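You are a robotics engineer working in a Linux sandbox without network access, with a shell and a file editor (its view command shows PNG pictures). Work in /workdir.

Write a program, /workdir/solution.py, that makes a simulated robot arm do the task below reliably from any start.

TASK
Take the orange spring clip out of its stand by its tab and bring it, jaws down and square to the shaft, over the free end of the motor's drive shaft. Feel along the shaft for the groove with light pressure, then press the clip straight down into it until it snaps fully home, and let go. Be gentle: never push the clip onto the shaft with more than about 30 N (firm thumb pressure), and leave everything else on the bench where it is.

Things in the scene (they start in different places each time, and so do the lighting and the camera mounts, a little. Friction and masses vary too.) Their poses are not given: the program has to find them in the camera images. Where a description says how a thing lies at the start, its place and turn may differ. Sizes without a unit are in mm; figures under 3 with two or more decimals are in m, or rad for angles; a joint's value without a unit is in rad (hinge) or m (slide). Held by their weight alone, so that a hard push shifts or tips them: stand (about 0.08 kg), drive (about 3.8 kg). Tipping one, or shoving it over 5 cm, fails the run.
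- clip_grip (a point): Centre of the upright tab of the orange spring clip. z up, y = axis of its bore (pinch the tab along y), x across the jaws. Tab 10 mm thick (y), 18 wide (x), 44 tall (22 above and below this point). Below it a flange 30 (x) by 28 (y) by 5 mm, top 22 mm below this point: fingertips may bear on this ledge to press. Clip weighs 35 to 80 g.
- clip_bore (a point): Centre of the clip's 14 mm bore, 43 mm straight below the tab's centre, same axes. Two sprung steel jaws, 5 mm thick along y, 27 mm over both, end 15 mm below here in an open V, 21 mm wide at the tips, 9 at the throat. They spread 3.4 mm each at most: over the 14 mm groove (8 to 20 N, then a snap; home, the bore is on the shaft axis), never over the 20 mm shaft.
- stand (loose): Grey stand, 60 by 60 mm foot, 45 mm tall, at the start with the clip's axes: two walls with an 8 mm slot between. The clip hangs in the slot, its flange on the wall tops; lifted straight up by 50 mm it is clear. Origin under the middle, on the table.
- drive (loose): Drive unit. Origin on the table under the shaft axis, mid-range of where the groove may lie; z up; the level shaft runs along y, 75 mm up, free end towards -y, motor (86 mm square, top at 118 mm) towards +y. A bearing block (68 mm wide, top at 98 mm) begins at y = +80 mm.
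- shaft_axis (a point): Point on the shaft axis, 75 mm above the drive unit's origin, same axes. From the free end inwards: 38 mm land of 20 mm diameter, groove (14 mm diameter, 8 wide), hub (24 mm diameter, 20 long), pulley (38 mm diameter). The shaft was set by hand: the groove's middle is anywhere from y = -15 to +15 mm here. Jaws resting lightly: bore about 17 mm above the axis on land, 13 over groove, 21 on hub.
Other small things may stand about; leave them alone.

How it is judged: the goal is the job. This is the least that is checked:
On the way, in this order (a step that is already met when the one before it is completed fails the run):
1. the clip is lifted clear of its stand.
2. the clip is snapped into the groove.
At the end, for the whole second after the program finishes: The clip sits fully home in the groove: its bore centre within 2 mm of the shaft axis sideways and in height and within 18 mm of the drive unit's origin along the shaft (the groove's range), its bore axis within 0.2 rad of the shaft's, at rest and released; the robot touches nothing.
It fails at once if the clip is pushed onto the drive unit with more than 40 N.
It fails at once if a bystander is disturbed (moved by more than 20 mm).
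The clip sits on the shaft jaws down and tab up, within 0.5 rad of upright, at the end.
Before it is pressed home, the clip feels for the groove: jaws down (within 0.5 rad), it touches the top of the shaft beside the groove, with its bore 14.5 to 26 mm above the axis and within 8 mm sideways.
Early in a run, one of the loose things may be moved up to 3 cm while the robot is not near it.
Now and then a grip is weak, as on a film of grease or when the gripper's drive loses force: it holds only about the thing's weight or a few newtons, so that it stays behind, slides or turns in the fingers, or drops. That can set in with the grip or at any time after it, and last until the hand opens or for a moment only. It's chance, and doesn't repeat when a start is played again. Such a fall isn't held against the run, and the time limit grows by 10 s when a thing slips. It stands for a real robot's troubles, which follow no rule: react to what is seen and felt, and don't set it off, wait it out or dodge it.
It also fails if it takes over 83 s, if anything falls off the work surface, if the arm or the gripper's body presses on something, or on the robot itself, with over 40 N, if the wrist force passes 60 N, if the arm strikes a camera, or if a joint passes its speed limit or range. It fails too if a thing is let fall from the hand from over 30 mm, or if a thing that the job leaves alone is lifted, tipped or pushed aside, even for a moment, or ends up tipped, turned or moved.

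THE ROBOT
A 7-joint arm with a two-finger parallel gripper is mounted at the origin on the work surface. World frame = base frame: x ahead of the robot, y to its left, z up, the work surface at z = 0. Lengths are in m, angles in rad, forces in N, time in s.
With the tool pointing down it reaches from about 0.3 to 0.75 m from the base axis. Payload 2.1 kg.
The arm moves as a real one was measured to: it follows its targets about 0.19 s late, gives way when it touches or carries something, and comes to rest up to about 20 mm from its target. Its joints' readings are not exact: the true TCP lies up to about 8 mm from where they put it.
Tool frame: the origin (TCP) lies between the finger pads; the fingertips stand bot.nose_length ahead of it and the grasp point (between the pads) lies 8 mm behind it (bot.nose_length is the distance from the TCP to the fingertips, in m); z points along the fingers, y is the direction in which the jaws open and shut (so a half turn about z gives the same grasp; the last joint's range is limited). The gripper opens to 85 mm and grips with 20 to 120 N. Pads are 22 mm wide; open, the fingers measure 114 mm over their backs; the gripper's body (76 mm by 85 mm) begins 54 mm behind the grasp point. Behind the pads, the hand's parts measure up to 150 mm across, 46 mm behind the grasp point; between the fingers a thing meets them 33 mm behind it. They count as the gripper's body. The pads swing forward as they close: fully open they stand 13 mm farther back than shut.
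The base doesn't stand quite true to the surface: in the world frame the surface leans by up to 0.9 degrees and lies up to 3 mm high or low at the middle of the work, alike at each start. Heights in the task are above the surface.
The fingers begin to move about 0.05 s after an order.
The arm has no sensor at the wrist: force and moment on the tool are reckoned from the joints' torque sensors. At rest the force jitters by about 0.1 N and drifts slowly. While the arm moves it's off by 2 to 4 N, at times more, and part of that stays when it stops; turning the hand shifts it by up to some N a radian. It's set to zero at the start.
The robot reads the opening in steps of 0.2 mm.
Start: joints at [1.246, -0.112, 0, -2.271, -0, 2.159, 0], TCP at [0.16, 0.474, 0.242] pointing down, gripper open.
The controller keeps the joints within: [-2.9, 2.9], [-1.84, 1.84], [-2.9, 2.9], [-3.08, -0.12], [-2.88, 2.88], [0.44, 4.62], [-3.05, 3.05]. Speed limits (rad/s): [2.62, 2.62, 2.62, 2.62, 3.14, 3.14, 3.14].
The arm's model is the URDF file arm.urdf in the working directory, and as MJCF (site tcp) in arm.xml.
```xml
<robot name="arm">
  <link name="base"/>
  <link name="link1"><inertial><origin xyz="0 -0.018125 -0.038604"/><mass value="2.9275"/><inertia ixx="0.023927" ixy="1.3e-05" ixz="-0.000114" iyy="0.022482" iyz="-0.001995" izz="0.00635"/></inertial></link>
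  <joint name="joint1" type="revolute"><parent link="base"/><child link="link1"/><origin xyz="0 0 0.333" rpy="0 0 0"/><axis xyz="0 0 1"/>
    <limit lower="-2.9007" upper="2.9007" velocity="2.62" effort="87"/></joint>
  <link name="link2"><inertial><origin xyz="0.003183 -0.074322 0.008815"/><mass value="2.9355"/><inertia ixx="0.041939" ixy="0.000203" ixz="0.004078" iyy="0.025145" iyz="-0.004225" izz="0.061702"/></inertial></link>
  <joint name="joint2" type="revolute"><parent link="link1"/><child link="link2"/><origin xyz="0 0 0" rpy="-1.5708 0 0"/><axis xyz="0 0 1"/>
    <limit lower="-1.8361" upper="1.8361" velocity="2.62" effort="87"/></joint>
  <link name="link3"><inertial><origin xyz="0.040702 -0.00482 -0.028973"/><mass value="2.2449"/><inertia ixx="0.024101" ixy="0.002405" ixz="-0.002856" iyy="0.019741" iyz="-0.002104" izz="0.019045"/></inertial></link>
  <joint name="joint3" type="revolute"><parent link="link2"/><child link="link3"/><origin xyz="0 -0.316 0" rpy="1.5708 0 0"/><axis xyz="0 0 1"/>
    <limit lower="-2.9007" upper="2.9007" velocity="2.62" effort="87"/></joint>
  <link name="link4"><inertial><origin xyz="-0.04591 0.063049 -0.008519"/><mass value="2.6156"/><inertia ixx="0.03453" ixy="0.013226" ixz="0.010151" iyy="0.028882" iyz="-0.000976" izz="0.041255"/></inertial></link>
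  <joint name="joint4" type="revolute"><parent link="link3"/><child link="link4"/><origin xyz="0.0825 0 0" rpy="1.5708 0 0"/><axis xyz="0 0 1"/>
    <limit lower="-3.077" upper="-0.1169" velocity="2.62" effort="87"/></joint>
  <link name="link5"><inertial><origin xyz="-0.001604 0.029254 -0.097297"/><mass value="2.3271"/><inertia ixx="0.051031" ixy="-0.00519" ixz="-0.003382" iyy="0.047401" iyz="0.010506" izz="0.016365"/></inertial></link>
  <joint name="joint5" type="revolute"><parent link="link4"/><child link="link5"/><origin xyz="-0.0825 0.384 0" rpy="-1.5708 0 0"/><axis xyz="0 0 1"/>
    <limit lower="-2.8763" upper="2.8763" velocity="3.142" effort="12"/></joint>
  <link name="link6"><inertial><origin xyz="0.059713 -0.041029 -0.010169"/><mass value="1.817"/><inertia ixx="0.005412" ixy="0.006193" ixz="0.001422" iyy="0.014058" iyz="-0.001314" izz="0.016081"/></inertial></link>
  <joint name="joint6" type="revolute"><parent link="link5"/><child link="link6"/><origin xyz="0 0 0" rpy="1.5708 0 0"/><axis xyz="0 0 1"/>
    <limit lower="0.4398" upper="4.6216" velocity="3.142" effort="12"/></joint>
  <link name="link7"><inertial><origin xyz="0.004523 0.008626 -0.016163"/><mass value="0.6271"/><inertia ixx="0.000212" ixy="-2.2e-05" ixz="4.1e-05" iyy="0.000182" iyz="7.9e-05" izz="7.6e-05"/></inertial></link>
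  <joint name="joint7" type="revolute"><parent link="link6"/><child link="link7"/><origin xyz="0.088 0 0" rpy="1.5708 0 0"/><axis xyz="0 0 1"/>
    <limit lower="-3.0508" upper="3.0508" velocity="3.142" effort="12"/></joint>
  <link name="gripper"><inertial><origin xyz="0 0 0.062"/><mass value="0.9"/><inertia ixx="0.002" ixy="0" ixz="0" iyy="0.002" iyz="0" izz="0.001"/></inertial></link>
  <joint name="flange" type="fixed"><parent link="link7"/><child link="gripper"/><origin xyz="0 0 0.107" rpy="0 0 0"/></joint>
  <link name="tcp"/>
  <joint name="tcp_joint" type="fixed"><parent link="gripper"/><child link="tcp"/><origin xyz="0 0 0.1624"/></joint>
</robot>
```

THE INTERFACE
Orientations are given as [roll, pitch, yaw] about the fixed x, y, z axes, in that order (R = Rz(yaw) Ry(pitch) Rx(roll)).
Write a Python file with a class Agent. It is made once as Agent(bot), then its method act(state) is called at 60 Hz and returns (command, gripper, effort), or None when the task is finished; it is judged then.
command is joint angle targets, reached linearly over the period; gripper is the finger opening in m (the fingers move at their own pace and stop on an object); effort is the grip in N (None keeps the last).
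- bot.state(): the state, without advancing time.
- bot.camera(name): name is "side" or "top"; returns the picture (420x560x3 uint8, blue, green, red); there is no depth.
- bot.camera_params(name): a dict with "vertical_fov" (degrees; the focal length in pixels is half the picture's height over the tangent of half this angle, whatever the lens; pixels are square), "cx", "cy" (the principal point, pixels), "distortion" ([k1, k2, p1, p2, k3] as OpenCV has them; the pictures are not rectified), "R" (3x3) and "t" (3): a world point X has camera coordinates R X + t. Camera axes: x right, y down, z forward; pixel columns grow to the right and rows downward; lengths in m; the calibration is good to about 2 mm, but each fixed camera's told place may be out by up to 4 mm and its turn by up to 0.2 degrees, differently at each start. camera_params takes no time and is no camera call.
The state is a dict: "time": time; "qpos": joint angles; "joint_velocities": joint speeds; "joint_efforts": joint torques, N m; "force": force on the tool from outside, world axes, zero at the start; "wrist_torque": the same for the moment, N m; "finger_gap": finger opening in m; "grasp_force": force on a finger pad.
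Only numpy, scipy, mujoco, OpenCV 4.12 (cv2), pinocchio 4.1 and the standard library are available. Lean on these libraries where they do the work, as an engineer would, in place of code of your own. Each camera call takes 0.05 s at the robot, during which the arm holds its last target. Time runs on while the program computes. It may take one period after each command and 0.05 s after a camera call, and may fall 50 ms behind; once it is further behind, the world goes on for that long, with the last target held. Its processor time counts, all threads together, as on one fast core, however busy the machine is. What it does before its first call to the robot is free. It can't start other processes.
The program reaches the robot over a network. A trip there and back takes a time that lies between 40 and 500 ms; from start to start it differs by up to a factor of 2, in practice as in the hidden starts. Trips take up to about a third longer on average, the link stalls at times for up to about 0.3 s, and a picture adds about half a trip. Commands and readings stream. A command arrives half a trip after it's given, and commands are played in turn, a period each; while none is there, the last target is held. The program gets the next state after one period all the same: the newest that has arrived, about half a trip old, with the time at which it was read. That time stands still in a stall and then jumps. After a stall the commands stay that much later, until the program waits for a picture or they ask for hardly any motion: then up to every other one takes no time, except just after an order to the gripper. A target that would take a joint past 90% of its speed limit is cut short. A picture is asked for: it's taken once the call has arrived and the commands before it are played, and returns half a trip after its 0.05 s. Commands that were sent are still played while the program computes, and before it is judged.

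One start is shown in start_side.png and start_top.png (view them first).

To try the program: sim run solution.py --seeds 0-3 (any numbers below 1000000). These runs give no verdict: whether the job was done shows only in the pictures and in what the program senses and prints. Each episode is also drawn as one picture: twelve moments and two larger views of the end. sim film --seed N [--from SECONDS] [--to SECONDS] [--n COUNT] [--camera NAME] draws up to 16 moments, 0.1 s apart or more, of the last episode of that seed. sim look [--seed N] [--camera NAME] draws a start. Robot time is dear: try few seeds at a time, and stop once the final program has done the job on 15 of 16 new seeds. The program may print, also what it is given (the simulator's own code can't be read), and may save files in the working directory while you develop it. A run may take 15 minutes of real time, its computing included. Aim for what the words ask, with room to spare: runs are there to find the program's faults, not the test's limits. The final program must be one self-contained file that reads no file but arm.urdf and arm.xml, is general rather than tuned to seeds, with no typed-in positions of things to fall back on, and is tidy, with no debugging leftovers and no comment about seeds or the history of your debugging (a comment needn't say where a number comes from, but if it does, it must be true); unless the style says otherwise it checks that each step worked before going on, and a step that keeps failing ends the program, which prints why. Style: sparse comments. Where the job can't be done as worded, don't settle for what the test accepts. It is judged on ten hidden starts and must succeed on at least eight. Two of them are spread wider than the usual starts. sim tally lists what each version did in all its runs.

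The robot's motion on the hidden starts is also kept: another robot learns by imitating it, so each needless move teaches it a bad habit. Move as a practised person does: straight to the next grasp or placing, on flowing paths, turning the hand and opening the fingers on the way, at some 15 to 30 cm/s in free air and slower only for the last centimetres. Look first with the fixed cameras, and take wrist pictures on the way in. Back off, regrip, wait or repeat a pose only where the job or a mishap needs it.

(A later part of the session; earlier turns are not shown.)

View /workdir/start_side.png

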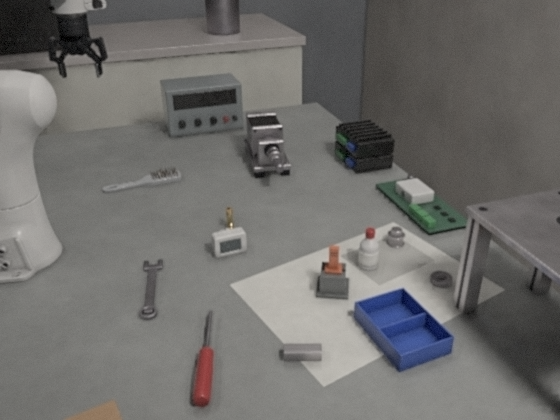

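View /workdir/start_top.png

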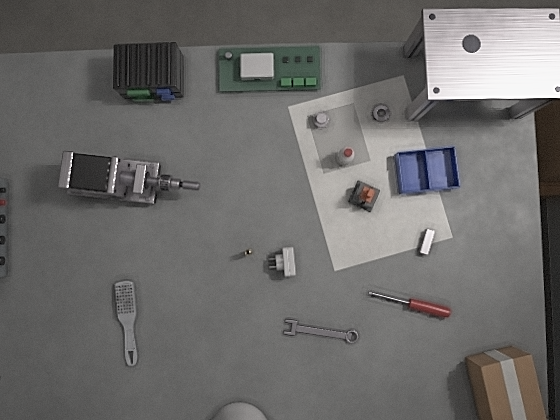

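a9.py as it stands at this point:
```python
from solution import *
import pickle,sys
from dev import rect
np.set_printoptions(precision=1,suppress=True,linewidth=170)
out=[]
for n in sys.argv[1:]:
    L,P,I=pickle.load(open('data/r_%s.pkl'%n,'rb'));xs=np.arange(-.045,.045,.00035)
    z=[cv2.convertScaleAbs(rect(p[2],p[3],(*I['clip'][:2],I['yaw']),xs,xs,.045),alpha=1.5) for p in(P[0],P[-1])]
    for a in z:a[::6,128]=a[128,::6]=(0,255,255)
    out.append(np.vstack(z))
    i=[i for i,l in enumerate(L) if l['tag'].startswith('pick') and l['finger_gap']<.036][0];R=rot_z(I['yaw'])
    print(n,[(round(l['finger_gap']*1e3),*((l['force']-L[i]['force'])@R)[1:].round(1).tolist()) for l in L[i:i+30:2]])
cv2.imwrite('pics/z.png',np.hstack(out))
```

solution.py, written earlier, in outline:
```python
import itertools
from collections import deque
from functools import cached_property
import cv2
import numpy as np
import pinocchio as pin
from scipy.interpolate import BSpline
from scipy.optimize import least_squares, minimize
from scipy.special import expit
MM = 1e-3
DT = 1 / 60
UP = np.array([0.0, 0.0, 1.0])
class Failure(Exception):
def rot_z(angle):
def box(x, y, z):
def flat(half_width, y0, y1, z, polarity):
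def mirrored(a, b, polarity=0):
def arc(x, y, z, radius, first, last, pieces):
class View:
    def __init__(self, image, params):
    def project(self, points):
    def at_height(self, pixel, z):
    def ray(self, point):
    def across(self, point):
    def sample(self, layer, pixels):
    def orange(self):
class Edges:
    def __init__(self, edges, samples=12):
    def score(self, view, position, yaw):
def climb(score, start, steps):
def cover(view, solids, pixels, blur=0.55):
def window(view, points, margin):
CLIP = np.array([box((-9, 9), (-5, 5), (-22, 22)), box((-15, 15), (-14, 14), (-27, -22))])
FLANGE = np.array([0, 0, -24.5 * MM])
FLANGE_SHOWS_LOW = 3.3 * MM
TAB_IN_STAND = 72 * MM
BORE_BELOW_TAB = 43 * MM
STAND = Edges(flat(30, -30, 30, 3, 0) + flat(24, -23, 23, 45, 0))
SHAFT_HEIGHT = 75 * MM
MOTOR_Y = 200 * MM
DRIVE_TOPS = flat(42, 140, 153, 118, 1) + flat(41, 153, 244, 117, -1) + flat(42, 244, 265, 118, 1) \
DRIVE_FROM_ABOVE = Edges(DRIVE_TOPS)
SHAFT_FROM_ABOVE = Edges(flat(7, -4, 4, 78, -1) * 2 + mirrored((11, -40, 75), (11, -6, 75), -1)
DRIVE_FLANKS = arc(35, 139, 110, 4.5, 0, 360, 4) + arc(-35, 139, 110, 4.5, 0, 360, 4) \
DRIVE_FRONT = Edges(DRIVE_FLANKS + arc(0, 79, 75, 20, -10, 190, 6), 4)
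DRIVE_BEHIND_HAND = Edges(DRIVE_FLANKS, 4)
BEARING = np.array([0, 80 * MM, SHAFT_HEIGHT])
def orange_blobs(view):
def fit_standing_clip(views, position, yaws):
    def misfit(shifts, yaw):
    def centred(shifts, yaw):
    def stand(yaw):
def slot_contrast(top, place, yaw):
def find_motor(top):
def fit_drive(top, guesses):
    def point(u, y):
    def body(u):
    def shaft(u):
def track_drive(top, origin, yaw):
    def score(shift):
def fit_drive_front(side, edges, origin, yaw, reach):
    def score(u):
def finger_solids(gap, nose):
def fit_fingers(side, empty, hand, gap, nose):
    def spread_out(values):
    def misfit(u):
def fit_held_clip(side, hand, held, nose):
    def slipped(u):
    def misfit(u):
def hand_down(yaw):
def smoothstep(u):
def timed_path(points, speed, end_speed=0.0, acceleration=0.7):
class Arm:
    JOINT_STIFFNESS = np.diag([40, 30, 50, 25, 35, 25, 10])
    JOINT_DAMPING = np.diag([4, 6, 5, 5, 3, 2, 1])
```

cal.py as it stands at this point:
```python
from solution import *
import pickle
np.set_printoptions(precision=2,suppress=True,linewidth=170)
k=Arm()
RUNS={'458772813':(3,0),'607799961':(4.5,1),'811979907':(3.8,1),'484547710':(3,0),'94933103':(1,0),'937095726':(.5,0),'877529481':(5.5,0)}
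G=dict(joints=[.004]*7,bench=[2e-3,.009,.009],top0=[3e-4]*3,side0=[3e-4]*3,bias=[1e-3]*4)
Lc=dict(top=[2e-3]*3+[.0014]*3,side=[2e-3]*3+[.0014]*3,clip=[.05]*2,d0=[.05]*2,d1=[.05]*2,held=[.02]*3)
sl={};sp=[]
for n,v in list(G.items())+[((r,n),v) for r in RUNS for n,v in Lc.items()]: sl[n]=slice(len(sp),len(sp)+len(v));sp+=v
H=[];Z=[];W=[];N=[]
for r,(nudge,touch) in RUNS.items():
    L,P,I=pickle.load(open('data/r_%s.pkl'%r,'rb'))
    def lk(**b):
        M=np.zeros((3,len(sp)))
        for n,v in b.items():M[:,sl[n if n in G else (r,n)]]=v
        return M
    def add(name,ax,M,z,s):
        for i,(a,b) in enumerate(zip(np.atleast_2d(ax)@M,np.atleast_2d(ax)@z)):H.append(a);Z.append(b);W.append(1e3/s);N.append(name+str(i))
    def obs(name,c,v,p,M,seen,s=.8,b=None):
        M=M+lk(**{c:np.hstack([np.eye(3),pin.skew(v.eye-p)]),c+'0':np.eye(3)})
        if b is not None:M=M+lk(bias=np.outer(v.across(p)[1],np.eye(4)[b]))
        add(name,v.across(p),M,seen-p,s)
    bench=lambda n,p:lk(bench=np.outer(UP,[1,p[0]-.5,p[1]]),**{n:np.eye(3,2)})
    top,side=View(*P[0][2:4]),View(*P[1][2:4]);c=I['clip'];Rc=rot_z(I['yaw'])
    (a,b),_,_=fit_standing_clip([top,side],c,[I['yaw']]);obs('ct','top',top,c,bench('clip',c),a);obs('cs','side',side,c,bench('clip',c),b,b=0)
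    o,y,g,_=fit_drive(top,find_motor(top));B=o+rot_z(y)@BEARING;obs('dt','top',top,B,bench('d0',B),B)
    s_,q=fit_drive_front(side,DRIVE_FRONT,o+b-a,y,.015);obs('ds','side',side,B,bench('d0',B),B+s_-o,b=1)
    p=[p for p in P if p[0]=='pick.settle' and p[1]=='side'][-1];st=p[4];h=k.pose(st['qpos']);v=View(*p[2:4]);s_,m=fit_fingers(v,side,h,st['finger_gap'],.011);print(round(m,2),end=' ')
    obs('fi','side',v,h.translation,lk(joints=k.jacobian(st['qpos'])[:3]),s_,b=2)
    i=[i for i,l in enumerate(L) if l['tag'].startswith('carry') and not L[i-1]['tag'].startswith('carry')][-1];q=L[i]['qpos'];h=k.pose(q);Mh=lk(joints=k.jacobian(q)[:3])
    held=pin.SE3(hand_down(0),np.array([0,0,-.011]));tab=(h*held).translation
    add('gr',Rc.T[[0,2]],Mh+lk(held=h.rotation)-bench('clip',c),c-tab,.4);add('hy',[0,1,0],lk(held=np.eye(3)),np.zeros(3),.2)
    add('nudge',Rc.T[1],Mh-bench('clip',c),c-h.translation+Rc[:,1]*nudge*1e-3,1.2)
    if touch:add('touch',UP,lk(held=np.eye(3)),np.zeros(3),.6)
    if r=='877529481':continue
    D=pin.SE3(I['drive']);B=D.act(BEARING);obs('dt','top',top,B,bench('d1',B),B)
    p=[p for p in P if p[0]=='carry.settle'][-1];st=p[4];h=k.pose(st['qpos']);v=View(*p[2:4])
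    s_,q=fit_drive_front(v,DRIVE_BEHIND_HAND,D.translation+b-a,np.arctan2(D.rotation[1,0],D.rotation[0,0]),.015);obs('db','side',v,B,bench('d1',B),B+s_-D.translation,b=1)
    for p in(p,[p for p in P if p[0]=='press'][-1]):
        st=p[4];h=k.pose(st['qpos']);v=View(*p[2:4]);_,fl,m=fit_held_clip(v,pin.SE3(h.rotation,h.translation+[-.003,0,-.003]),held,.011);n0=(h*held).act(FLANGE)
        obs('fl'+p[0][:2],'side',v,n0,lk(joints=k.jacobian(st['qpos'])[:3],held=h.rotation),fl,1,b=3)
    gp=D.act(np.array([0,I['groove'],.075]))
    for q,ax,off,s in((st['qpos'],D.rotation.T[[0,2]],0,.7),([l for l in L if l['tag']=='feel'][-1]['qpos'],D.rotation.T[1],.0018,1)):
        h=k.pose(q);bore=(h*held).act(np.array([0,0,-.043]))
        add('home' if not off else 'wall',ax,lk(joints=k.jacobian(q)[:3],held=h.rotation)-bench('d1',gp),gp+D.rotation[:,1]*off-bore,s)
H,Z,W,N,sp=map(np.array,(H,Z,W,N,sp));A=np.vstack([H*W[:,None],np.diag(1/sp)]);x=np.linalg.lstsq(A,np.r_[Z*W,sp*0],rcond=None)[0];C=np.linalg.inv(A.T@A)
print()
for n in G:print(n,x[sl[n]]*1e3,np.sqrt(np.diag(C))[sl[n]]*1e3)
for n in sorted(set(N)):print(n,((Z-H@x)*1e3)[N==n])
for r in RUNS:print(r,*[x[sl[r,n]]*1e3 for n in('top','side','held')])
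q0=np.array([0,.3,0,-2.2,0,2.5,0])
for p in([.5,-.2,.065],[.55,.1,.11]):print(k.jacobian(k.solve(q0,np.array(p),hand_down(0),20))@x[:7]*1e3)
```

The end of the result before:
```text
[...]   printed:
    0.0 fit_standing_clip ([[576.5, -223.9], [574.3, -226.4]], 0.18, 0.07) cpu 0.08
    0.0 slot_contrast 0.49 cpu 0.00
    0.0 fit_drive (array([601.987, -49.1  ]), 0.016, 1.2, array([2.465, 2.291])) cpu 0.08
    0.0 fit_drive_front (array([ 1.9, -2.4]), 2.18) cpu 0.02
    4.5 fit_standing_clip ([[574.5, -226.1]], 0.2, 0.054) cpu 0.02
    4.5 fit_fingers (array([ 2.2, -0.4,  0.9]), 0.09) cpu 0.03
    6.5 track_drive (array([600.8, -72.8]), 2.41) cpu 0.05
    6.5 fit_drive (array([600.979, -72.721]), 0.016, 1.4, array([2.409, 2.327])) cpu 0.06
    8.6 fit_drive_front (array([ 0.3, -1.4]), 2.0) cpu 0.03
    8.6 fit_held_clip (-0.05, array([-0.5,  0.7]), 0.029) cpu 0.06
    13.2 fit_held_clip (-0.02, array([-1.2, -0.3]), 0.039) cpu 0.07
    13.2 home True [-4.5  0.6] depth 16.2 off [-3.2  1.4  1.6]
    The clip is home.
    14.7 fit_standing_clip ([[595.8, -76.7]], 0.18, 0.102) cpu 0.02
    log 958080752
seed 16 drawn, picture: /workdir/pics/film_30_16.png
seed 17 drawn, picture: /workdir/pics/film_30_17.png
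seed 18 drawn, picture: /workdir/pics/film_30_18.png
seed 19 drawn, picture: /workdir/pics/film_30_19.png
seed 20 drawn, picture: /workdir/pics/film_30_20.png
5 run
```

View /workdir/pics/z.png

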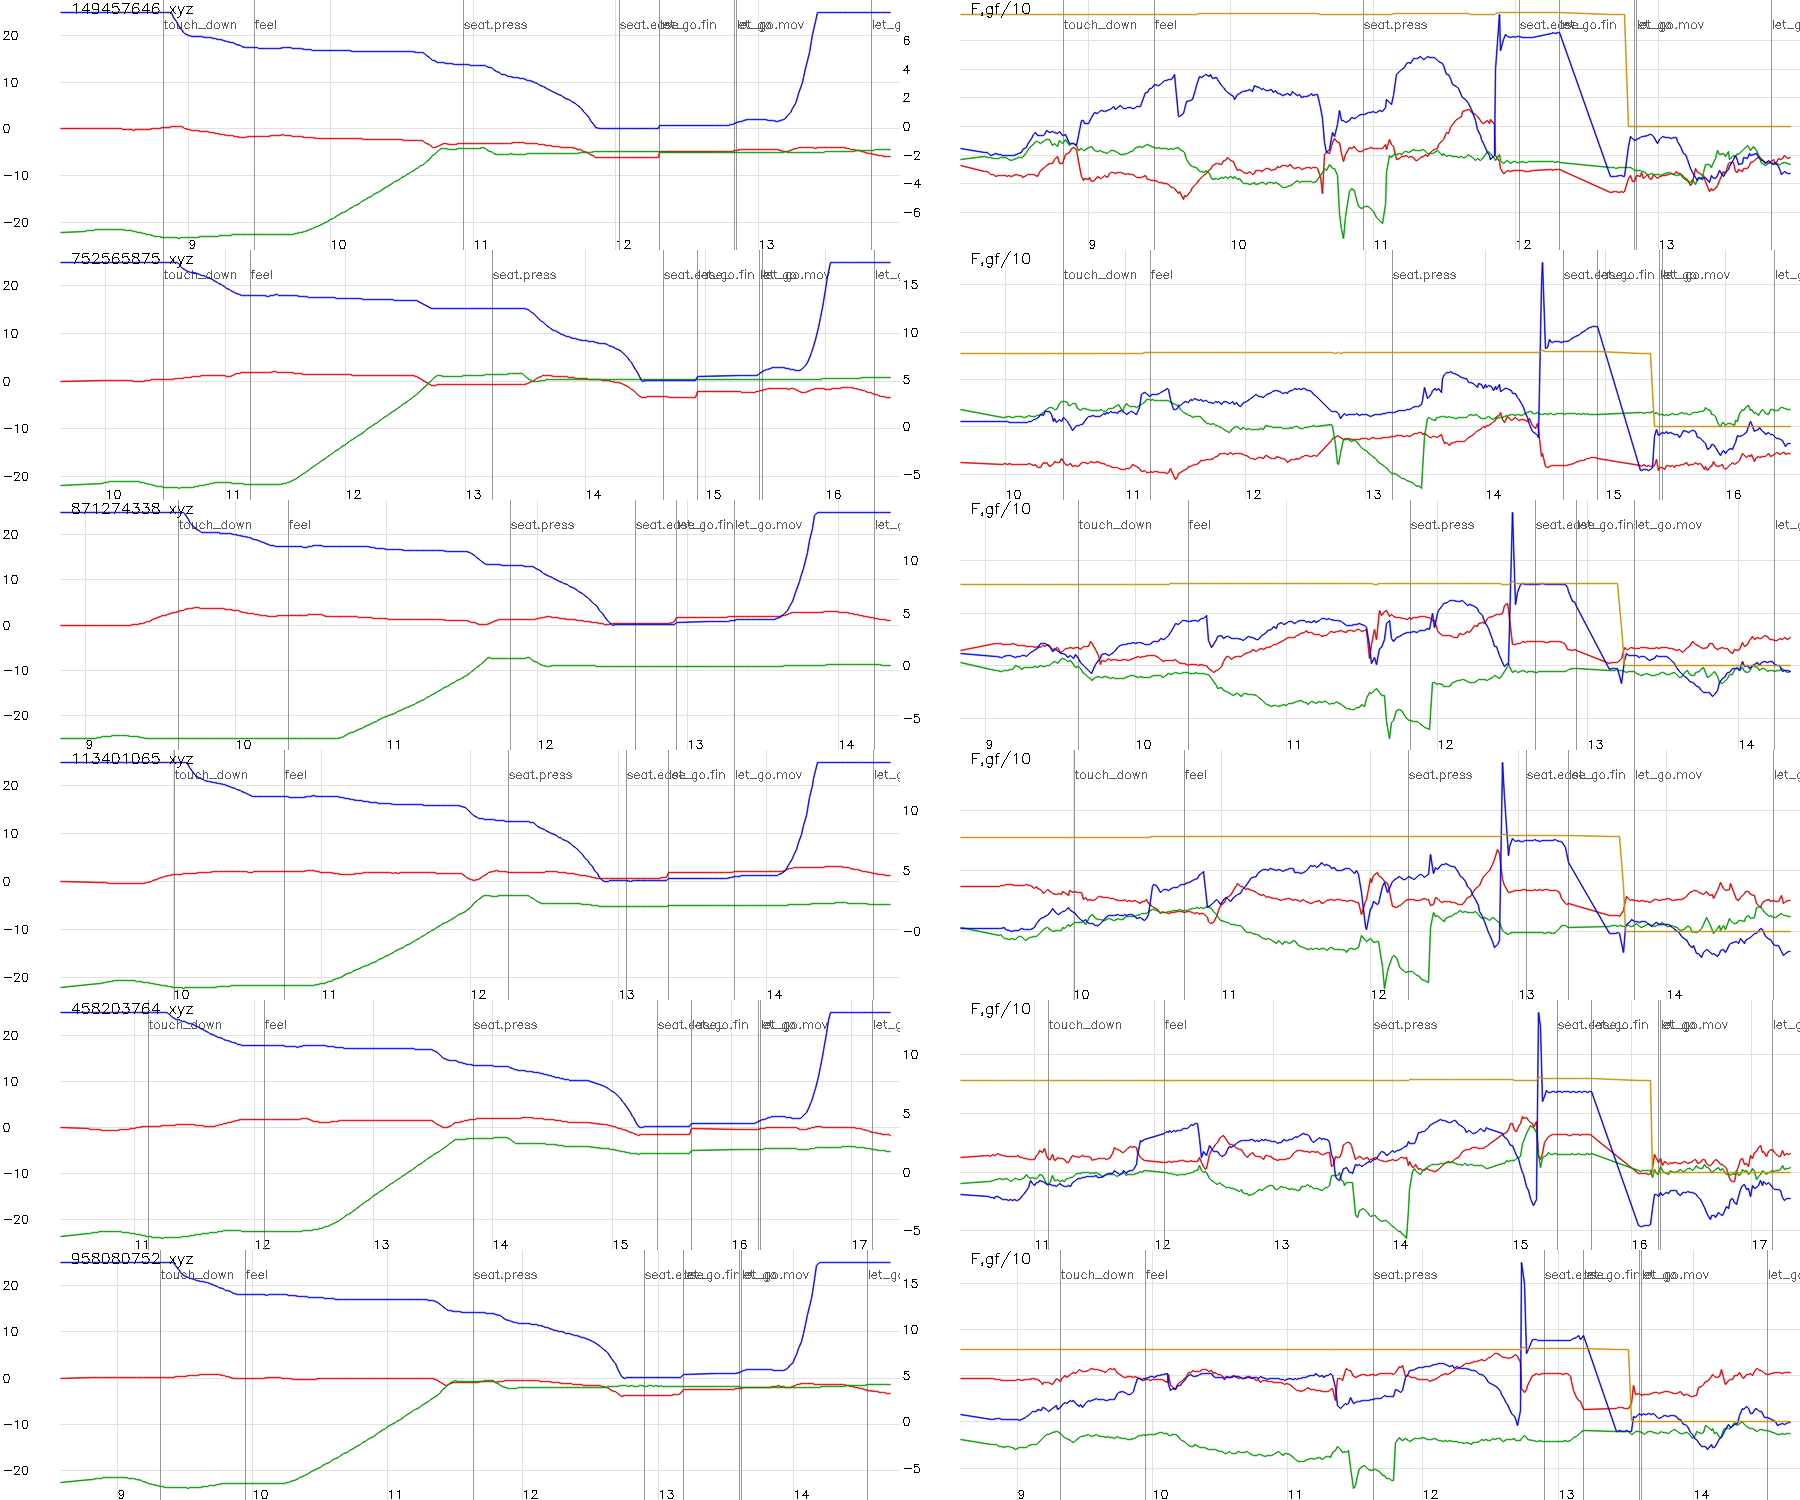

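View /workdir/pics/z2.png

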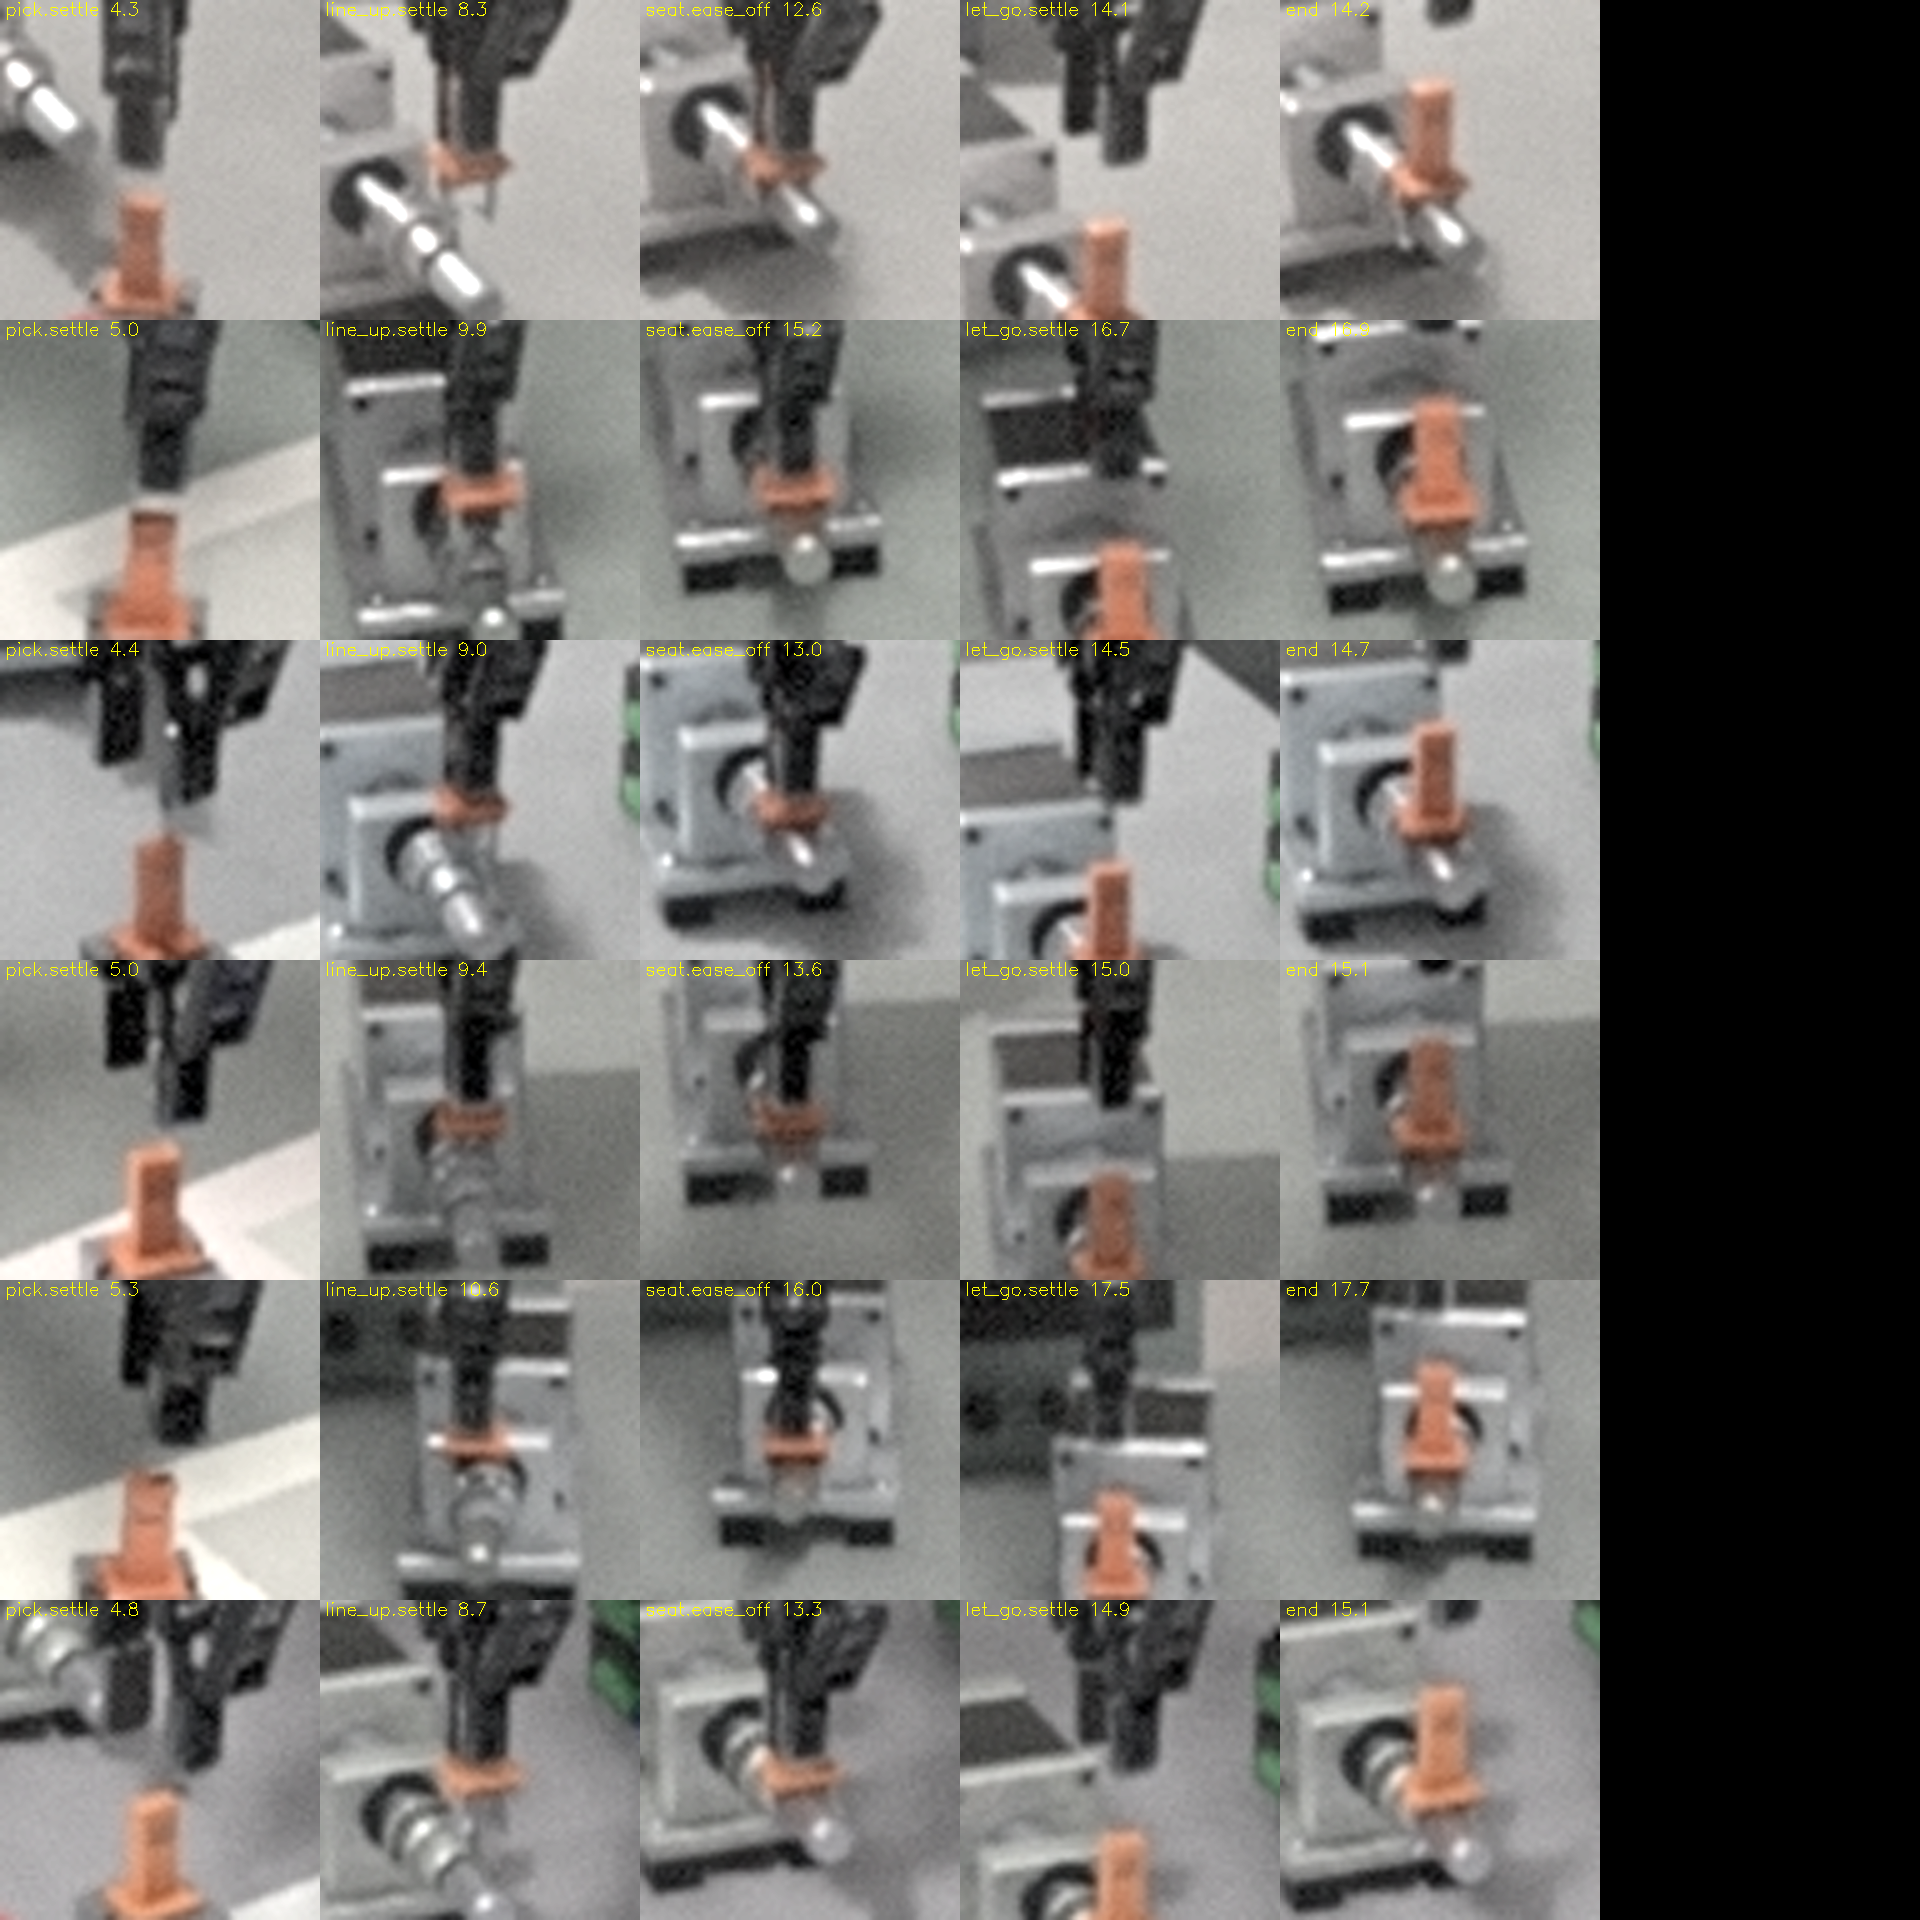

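```bash
cd /workdir; cat > a12.py <<'E'
from solution import *
import pickle
np.set_printoptions(precision=1,suppress=True,linewidth=190)
class B: nose_length=.011
R=['458772813','607799961','811979907','484547710','94933103','937095726']+[l.split()[1] for l in open('o1.txt') if l.strip().startswith('log')]
for n in R:
    L,P,I=pickle.load(open('data/r_%s.pkl'%n,'rb'));D=pin.SE3(I['drive']);y=np.arctan2(D.rotation[1,0],D.rotation[0,0]);v=View(*[p for p in P if p[0]=='end'][0][2:4]);a=Agent(B())
    o,q=fit_drive_front(v,DRIVE_BEHIND_HAND,D.translation,y,.018);tab=o+D.rotation@[0,I['groove'],.118]
    s,_=a.upright_clip_near(v,tab,y);r=v.ray(tab);ang=y-np.arctan2(-r[0],r[1])
    v0=View(*P[1][2:4]);o0,y0,g0,_=fit_drive(View(*P[0][2:4]),find_motor(View(*P[0][2:4])))
    f=[v0.across(o0)@(fit_drive_front(v0,E,o0,y0,.018)[0]-o0)*1e3 for E in(DRIVE_FRONT,Edges(DRIVE_FLANKS[:8],4),Edges(DRIVE_FLANKS[8:],4),Edges(arc(0,79,75,20,-10,190,6),4))]
    fe=[l for l in L if l['tag']=='feel'];h=[l for l in L if l['tag'].startswith('let_go')][0]
    lat=lambda l:(l['p']+l['R'][:,2]*.036)@D.rotation[:,0]*1e3
    print(n,'ang %.2f'%ang,'tab',v.across(tab)@(s-tab)*1e3,'screw,feet,ring',*[x-f[0] for x in f[1:]],'bore lat: land,groove vs home',np.array([lat(fe[0]),lat(fe[len(fe)//2]),lat(fe[-1])])-lat(h),'pitch',pin.log3(h['R']@h['Rd'].T)@D.rotation*1e3)
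E
python a12.py; python a9.py $(awk '/^ *log/{print $2}' o1.txt)
```

View /workdir/pics/z.png

```text
458772813 ang 0.27 tab [-4.8 -1.7] screw,feet,ring [-0.5 -1.9] [ 0.5 -0.1] [0.5 3.5] bore lat: land,groove vs home [6.6 6.2 3.9] pitch [-1.5 11.7  0.1]
607799961 ang 0.09 tab [ 0.7 -2.7] screw,feet,ring [-0.1 -0.3] [1.5 0.1] [-0.1  1.4] bore lat: land,groove vs home [0.5 0.2 0.1] pitch [-3.1 -2.   0.1]
811979907 ang 0.21 tab [-0.7 -1.9] screw,feet,ring [-0.2 -0.6] [ 0.6 -1.6] [-0.2  2.8] bore lat: land,groove vs home [1.1 0.6 0.7] pitch [-1.7  3.5 -0.6]
484547710 ang 0.13 tab [-1.4 -2.9] screw,feet,ring [-0.3 -0.8] [1.7 0.8] [-0.2  0.1] bore lat: land,groove vs home [1.7 1.3 1.4] pitch [-0.1  7.4 -0.6]
94933103 ang 0.07 tab [-1.8 -2.5] screw,feet,ring [-0.5 -1.8] [-0.   0.5] [0.4 2.2] bore lat: land,groove vs home [3.2 3.  0.9] pitch [-1.9  3.7 -0.4]
937095726 ang 0.52 tab [-2.  -0.7] screw,feet,ring [-0.3 -1.1] [0.8 1.1] [-0.5  1.3] bore lat: land,groove vs home [-0.2 -0.5 -0.6] pitch [-1.8  1.8 -0.7]
149457646 ang 0.45 tab [-3.5 -0.3] screw,feet,ring [ 0.3 -0.3] [-2.5 -0.7] [-0.1  1.8] bore lat: land,groove vs home [3.3 2.9 2. ] pitch [ 0.9  8.  -0.4]
752565875 ang 0.12 tab [-2.4 -2.1] screw,feet,ring [-0.5 -0.6] [0.6 0.2] [0.3 0.9] bore lat: land,groove vs home [4.4 3.7 1.6] pitch [-0.1 11.  -0.1]
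871274338 ang 0.29 tab [-1.1 -1.5] screw,feet,ring [-0.4 -0.7] [ 1.2 -0.6] [-0.2  2.4] bore lat: land,groove vs home [ 0.3 -0.6 -0.8] pitch [-1.6  2.3 -0.3]
113401065 ang 0.09 tab [-0.5 -3.8] screw,feet,ring [-0.3  0.2] [ 0.7 -0.4] [-0.5  0.5] bore lat: land,groove vs home [ 0.3 -0.   0. ] pitch [-1.5  1.9 -0.6]
458203764 ang -0.05 tab [-1.9 -3.7] screw,feet,ring [-0.1 -1.2] [0.6 0.6] [-0.1  2. ] bore lat: land,groove vs home [2.4 2.2 2.1] pitch [-5.   8.3 -0.3]
958080752 ang 0.39 tab [-2.8 -0.7] screw,feet,ring [ 0.1 -0.4] [-5.8 -0.2] [0.2 1.8] bore lat: land,groove vs home [2.7 2.6 1.9] pitch [ 1.   8.9 -1.2]
149457646 [(10, 0.0, 0.0), (9, 0.2, -4.3), (9, -0.1, -2.5), (9, -0.1, -2.5), (9, -0.1, -2.5), (9, -0.1, -2.5), (9, -0.2, -2.5), (9, -0.1, -2.5), (9, -0.0, -2.7), (9, -0.0, -5.3), (9, 0.0, -6.1), (9, 0.1, -6.5), (9, 0.2, -7.0), (9, 0.2, -7.8), (9, -0.1, -9.0)]
752565875 [(10, 0.0, 0.0), (9, -0.6, -3.1), (9, -0.5, -3.0), (9, -0.5, -3.0), (9, -0.5, -3.1), (9, -0.5, -3.1), (9, -0.5, -3.0), (9, -0.5, -3.1), (9, -0.5, -3.2), (9, -0.5, -3.4), (9, -0.6, -4.4), (9, -0.5, -4.9), (9, -0.0, -5.1), (9, 0.0, -5.8), (9, -0.8, -6.6)]
871274338 [(13, 0.0, 0.0), (13, 0.0, 0.0), (13, -0.0, 0.0), (11, -0.2, 0.1), (10, -1.3, 2.3), (9, 0.2, -0.3), (9, 0.4, 0.6), (9, 0.3, 0.6), (9, 0.4, 0.6), (9, 0.4, 0.6), (9, 0.4, 0.6), (9, 0.4, 0.5), (9, 0.3, 0.2), (9, 0.1, -1.3), (9, 0.1, -1.9)]
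113401065 [(9, 0.0, 0.0), (9, 0.6, -1.0), (9, 0.8, -0.1), (9, 0.9, -0.1), (9, 0.8, -0.3), (9, 0.9, -0.3), (9, 0.9, -0.1), (9, 0.8, -0.1), (9, 0.9, -0.1), (9, 0.8, -1.5), (9, 1.0, -2.0), (9, 0.9, -2.4), (9, 1.0, -2.9), (9, 1.3, -3.5), (9, 0.5, -3.9)]
458203764 [(13, 0.0, 0.0), (10, 0.4, 8.4), (9, 0.2, -0.4), (9, 0.3, -0.4), (9, 0.3, -0.3), (9, 0.2, -0.5), (9, 0.2, -0.4), (9, 0.2, -0.3), (9, 0.2, -0.4), (9, 0.2, -0.4), (9, 0.2, -0.4), (9, 0.2, -0.5), (9, 0.1, -1.6), (9, -0.1, -2.0), (9, 0.1, -2.8)]
958080752 [(10, 0.0, 0.0), (9, -0.3, -3.1), (9, -0.3, -3.2), (9, -0.4, -3.2), (9, -0.3, -3.3), (9, -0.3, -3.1), (9, -0.3, -3.2), (9, -0.4, -3.3), (9, -0.3, -3.3), (9, -0.4, -3.2), (9, -0.4, -3.4), (9, -0.3, -4.3), (9, -0.6, -5.0), (9, -0.8, -5.5), (9, -1.0, -6.2)]
```

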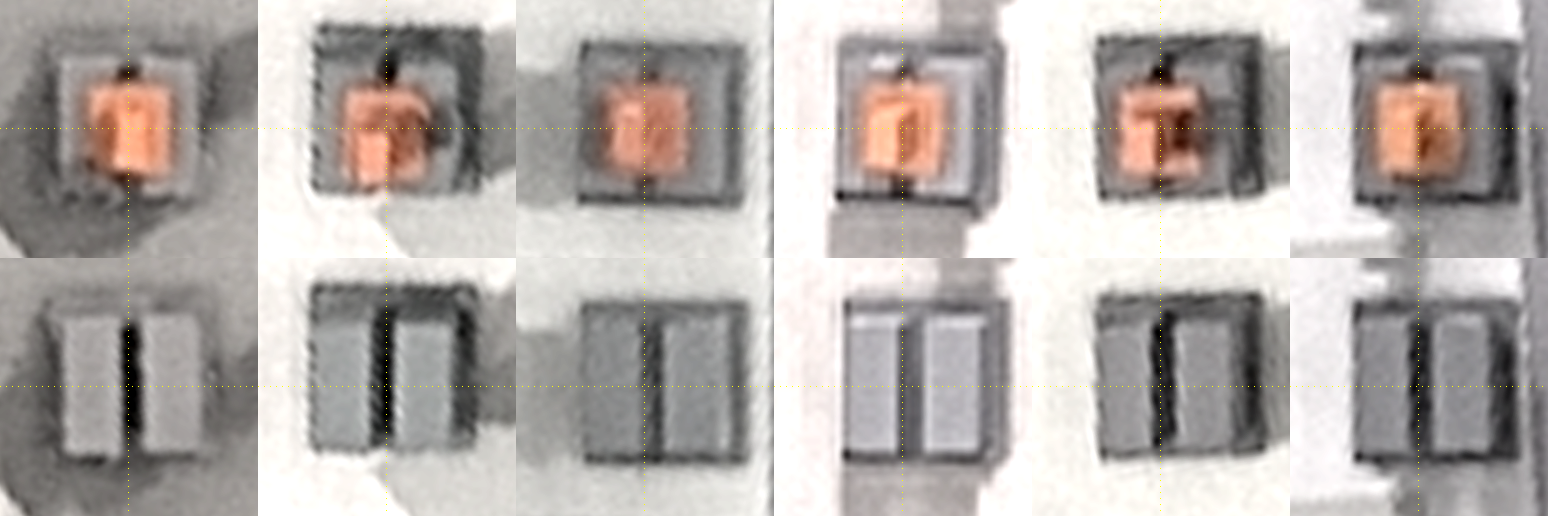

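```bash
cd /workdir; python - <<'E'
s=open('cal.py').read()
s=s.replace("(5.5,0)}","(5.5,0),'149457646':(0,0),'752565875':(-2.3,0),'871274338':(1.8,0),'113401065':(0,0),'458203764':(0,0),'958080752':(0,0)}")
s=s.replace("bias=[1e-3]*4)","bias=[.4e-3,.4e-3,.6e-3,3e-3],lat=[2e-3])")
s=s.replace("        add(name,v.across(p)","        if b==3:M=M+lk(lat=v.across(p)[0][:,None])\n        add(name,v.across(p)")
s=s.replace("l['tag'].startswith('carry') and not L[i-1]['tag'].startswith('carry')][-1]","l['finger_gap']<.0105 and L[i-8]['finger_gap']<.0105 and l['p'][2]<.07][-8]")
s=s.replace("p[0]=='carry.settle'","p[0] in('carry.settle','line_up.settle')").replace("p[0]=='press'","p[0] in('press','seat.ease_off')")
s=s.replace("held,.011);n0","held,.011);fl=fl-FLANGE_SHOWS_LOW*v.across(fl)[1];n0").replace("c,[I['yaw']])","c,np.array([I['yaw']]))")
open('cal.py','w').write(s)
E
python cal.py | egrep -v '^(c[st]|hy|gr)'
```

```text
0.05 0.08 0.02 0.07 0.04 0.05 0.09 0.06 0.13 0.11 0.07 0.14 0.09 
joints [ 2.55  3.03 -4.29 -5.33 11.35 -3.1  -0.  ] [2.95 1.75 2.75 2.15 3.83 3.23 4.  ]
bench [-2.33  8.49 -5.52] [0.64 2.37 0.74]
top0 [-0.   -0.22  0.21] [0.29 0.29 0.3 ]
side0 [-0.09 -0.01 -0.02] [0.29 0.29 0.29]
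bias [-0.82 -0.25  2.43 -2.89] [0.31 0.31 0.4  0.39]
lat [-1.99] [0.31]
db0 [ 1.09 -1.21 -0.03 -0.67 -0.61 -0.01  0.83  0.19  0.63 -0.92 -0.14  0.81]
db1 [-0.05  0.57  0.04  0.44  0.65 -0.25 -0.01  0.17 -0.25  0.41  0.37 -0.51]
ds0 [-0.47 -0.23  0.19  0.76 -0.02  0.02 -1.63  0.02 -0.12  0.28  0.43 -0.16  0.37]
ds1 [ 0.13  0.87  0.72  0.14  0.7  -0.04 -5.25 -0.22 -0.04  0.1   0.44  0.3  -0.44]
dt0 [ 0.44  0.71  0.33 -0.48 -0.07 -0.23 -0.74 -0.33  0.03  0.24 -0.02 -0.49  1.2  -0.04  0.56  0.12  1.28 -0.25 -0.93 -0.34 -0.63  0.14 -0.09 -0.41 -0.1 ]
dt1 [-0.16  1.02 -0.26  0.01 -0.35  0.49  0.15  0.19 -0.28  0.74  0.01  0.68  2.58  0.09  1.28  0.02  0.17 -0.14  0.2  -0.34  0.49 -0.15  0.35 -0.05  0.79]
fi0 [0.45 0.69 0.   0.54 0.09 0.54 2.05 0.95 0.44 0.1  0.24 0.43 0.81]
fi1 [-1.89 -0.95 -1.22 -1.46 -2.22 -0.68 18.59 -1.75 -0.74 -1.48 -1.61  0.83 -1.11]
flca0 [-1.83  1.64 -0.62  0.25  0.38 -0.66]
flca1 [-0.73 -0.91 -0.38  0.28 -0.77  0.02]
flli0 [-1.13 -0.01 -0.81  0.09  0.62 -0.23]
flli1 [ 0.85  0.39  0.66  0.34 -0.88  0.99]
flpr0 [ 3.61  0.89 -0.69  0.29  1.47 -0.07]
flpr1 [ 1.22 -1.54  0.03 -0.48  0.35 -0.27]
flse0 [-1.37  0.21 -0.82  0.18 -0.74 -1.14]
flse1 [ 1.41 -0.7   0.55  0.04 -0.83  0.05]
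home0 [ 1.41 -1.24 -0.   -0.76 -0.23 -0.    1.51  1.14 -0.02 -1.01 -0.22  1.  ]
home1 [ 1.27 -0.21 -0.47  0.23  0.92 -0.34 -0.35 -0.11 -0.31 -0.37 -0.38 -0.14]
nudge0 [  2.68   2.91   1.98   1.47   2.1    0.16 -34.49  -0.83   0.3    0.41   0.05   0.83   1.06]
touch0 [-0.75 -0.43]
wall0 [ 0.99  0.83  0.86  0.64  1.52  1.13  0.48  0.09  0.73  1.44  0.72 -0.04]
458772813 [ 0.3   0.54  1.73  0.43 -0.16 -1.24] [-0.23 -0.32 -1.89 -0.32  0.21 -1.74] [ 5.01 -0.03  2.8 ]
607799961 [-0.1   1.77 -0.61  0.95  0.11  0.35] [-0.34  0.4  -0.09  0.61  0.42  0.42] [1.89 0.01 0.75]
811979907 [ 0.75  2.61  0.28  1.49 -0.44  0.52] [ 0.24  0.49  1.72  1.56 -0.67  0.7 ] [ 0.12 -0.04  0.43]
484547710 [-0.23  0.98  1.09  0.58  0.09  1.18] [ 0.82  0.96  1.05  1.33 -0.17 -0.62] [ 2.39 -0.02  0.78]
94933103 [-0.55  0.53  0.74  0.44  0.29 -0.48] [-2.13  0.56 -0.28  1.67  0.7   0.46] [ 4.06 -0.05  1.9 ]
937095726 [ 0.63  1.5   1.63  1.03 -0.49  0.5 ] [ 0.97 -0.17 -1.07 -0.92  0.01  0.01] [ 3.11 -0.06  1.49]
877529481 [ -9.97 -31.98   1.5  -17.99   5.66  -3.62] [-5.7  -5.44 -5.73 -8.37  2.91  3.19] [93.45  0.01 -6.42]
149457646 [ 3.88  3.18  1.29  1.94 -2.26 -0.54] [-2.16  1.01  0.64  0.97  0.43  1.09] [ 1.46 -0.1   2.74]
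752565875 [ 1.21  0.17 -1.16  0.24 -0.56 -1.3 ] [ 1.45  0.32  0.55  0.36 -0.46 -0.61] [1.   0.   3.34]
871274338 [-1.    4.88  0.47  2.72  0.53  1.15] [-0.08  0.48  0.64  0.81 -0.34 -0.07] [-1.05 -0.07  2.59]
113401065 [ 0.86  2.05  1.09  1.13 -0.56  1.1 ] [ 0.17  0.67  2.39  2.32 -0.6   0.42] [-0.51 -0.06  3.23]
458203764 [ 2.46  3.31  0.18  1.96 -1.39  0.26] [ 1.59  0.62  1.99  0.53 -0.77  0.2 ] [ 0.43 -0.    1.37]
958080752 [ 1.58  0.9   1.1   0.5  -0.97  0.01] [ 1.2  -0.1  -0.64 -0.62 -0.15 -0.92] [ 1.63 -0.04  3.3 ]
[ -4.35   1.38  -3.86   8.85   8.8  -11.06]
[ -4.17  -0.67  -4.1    4.14  12.4  -10.24]
```

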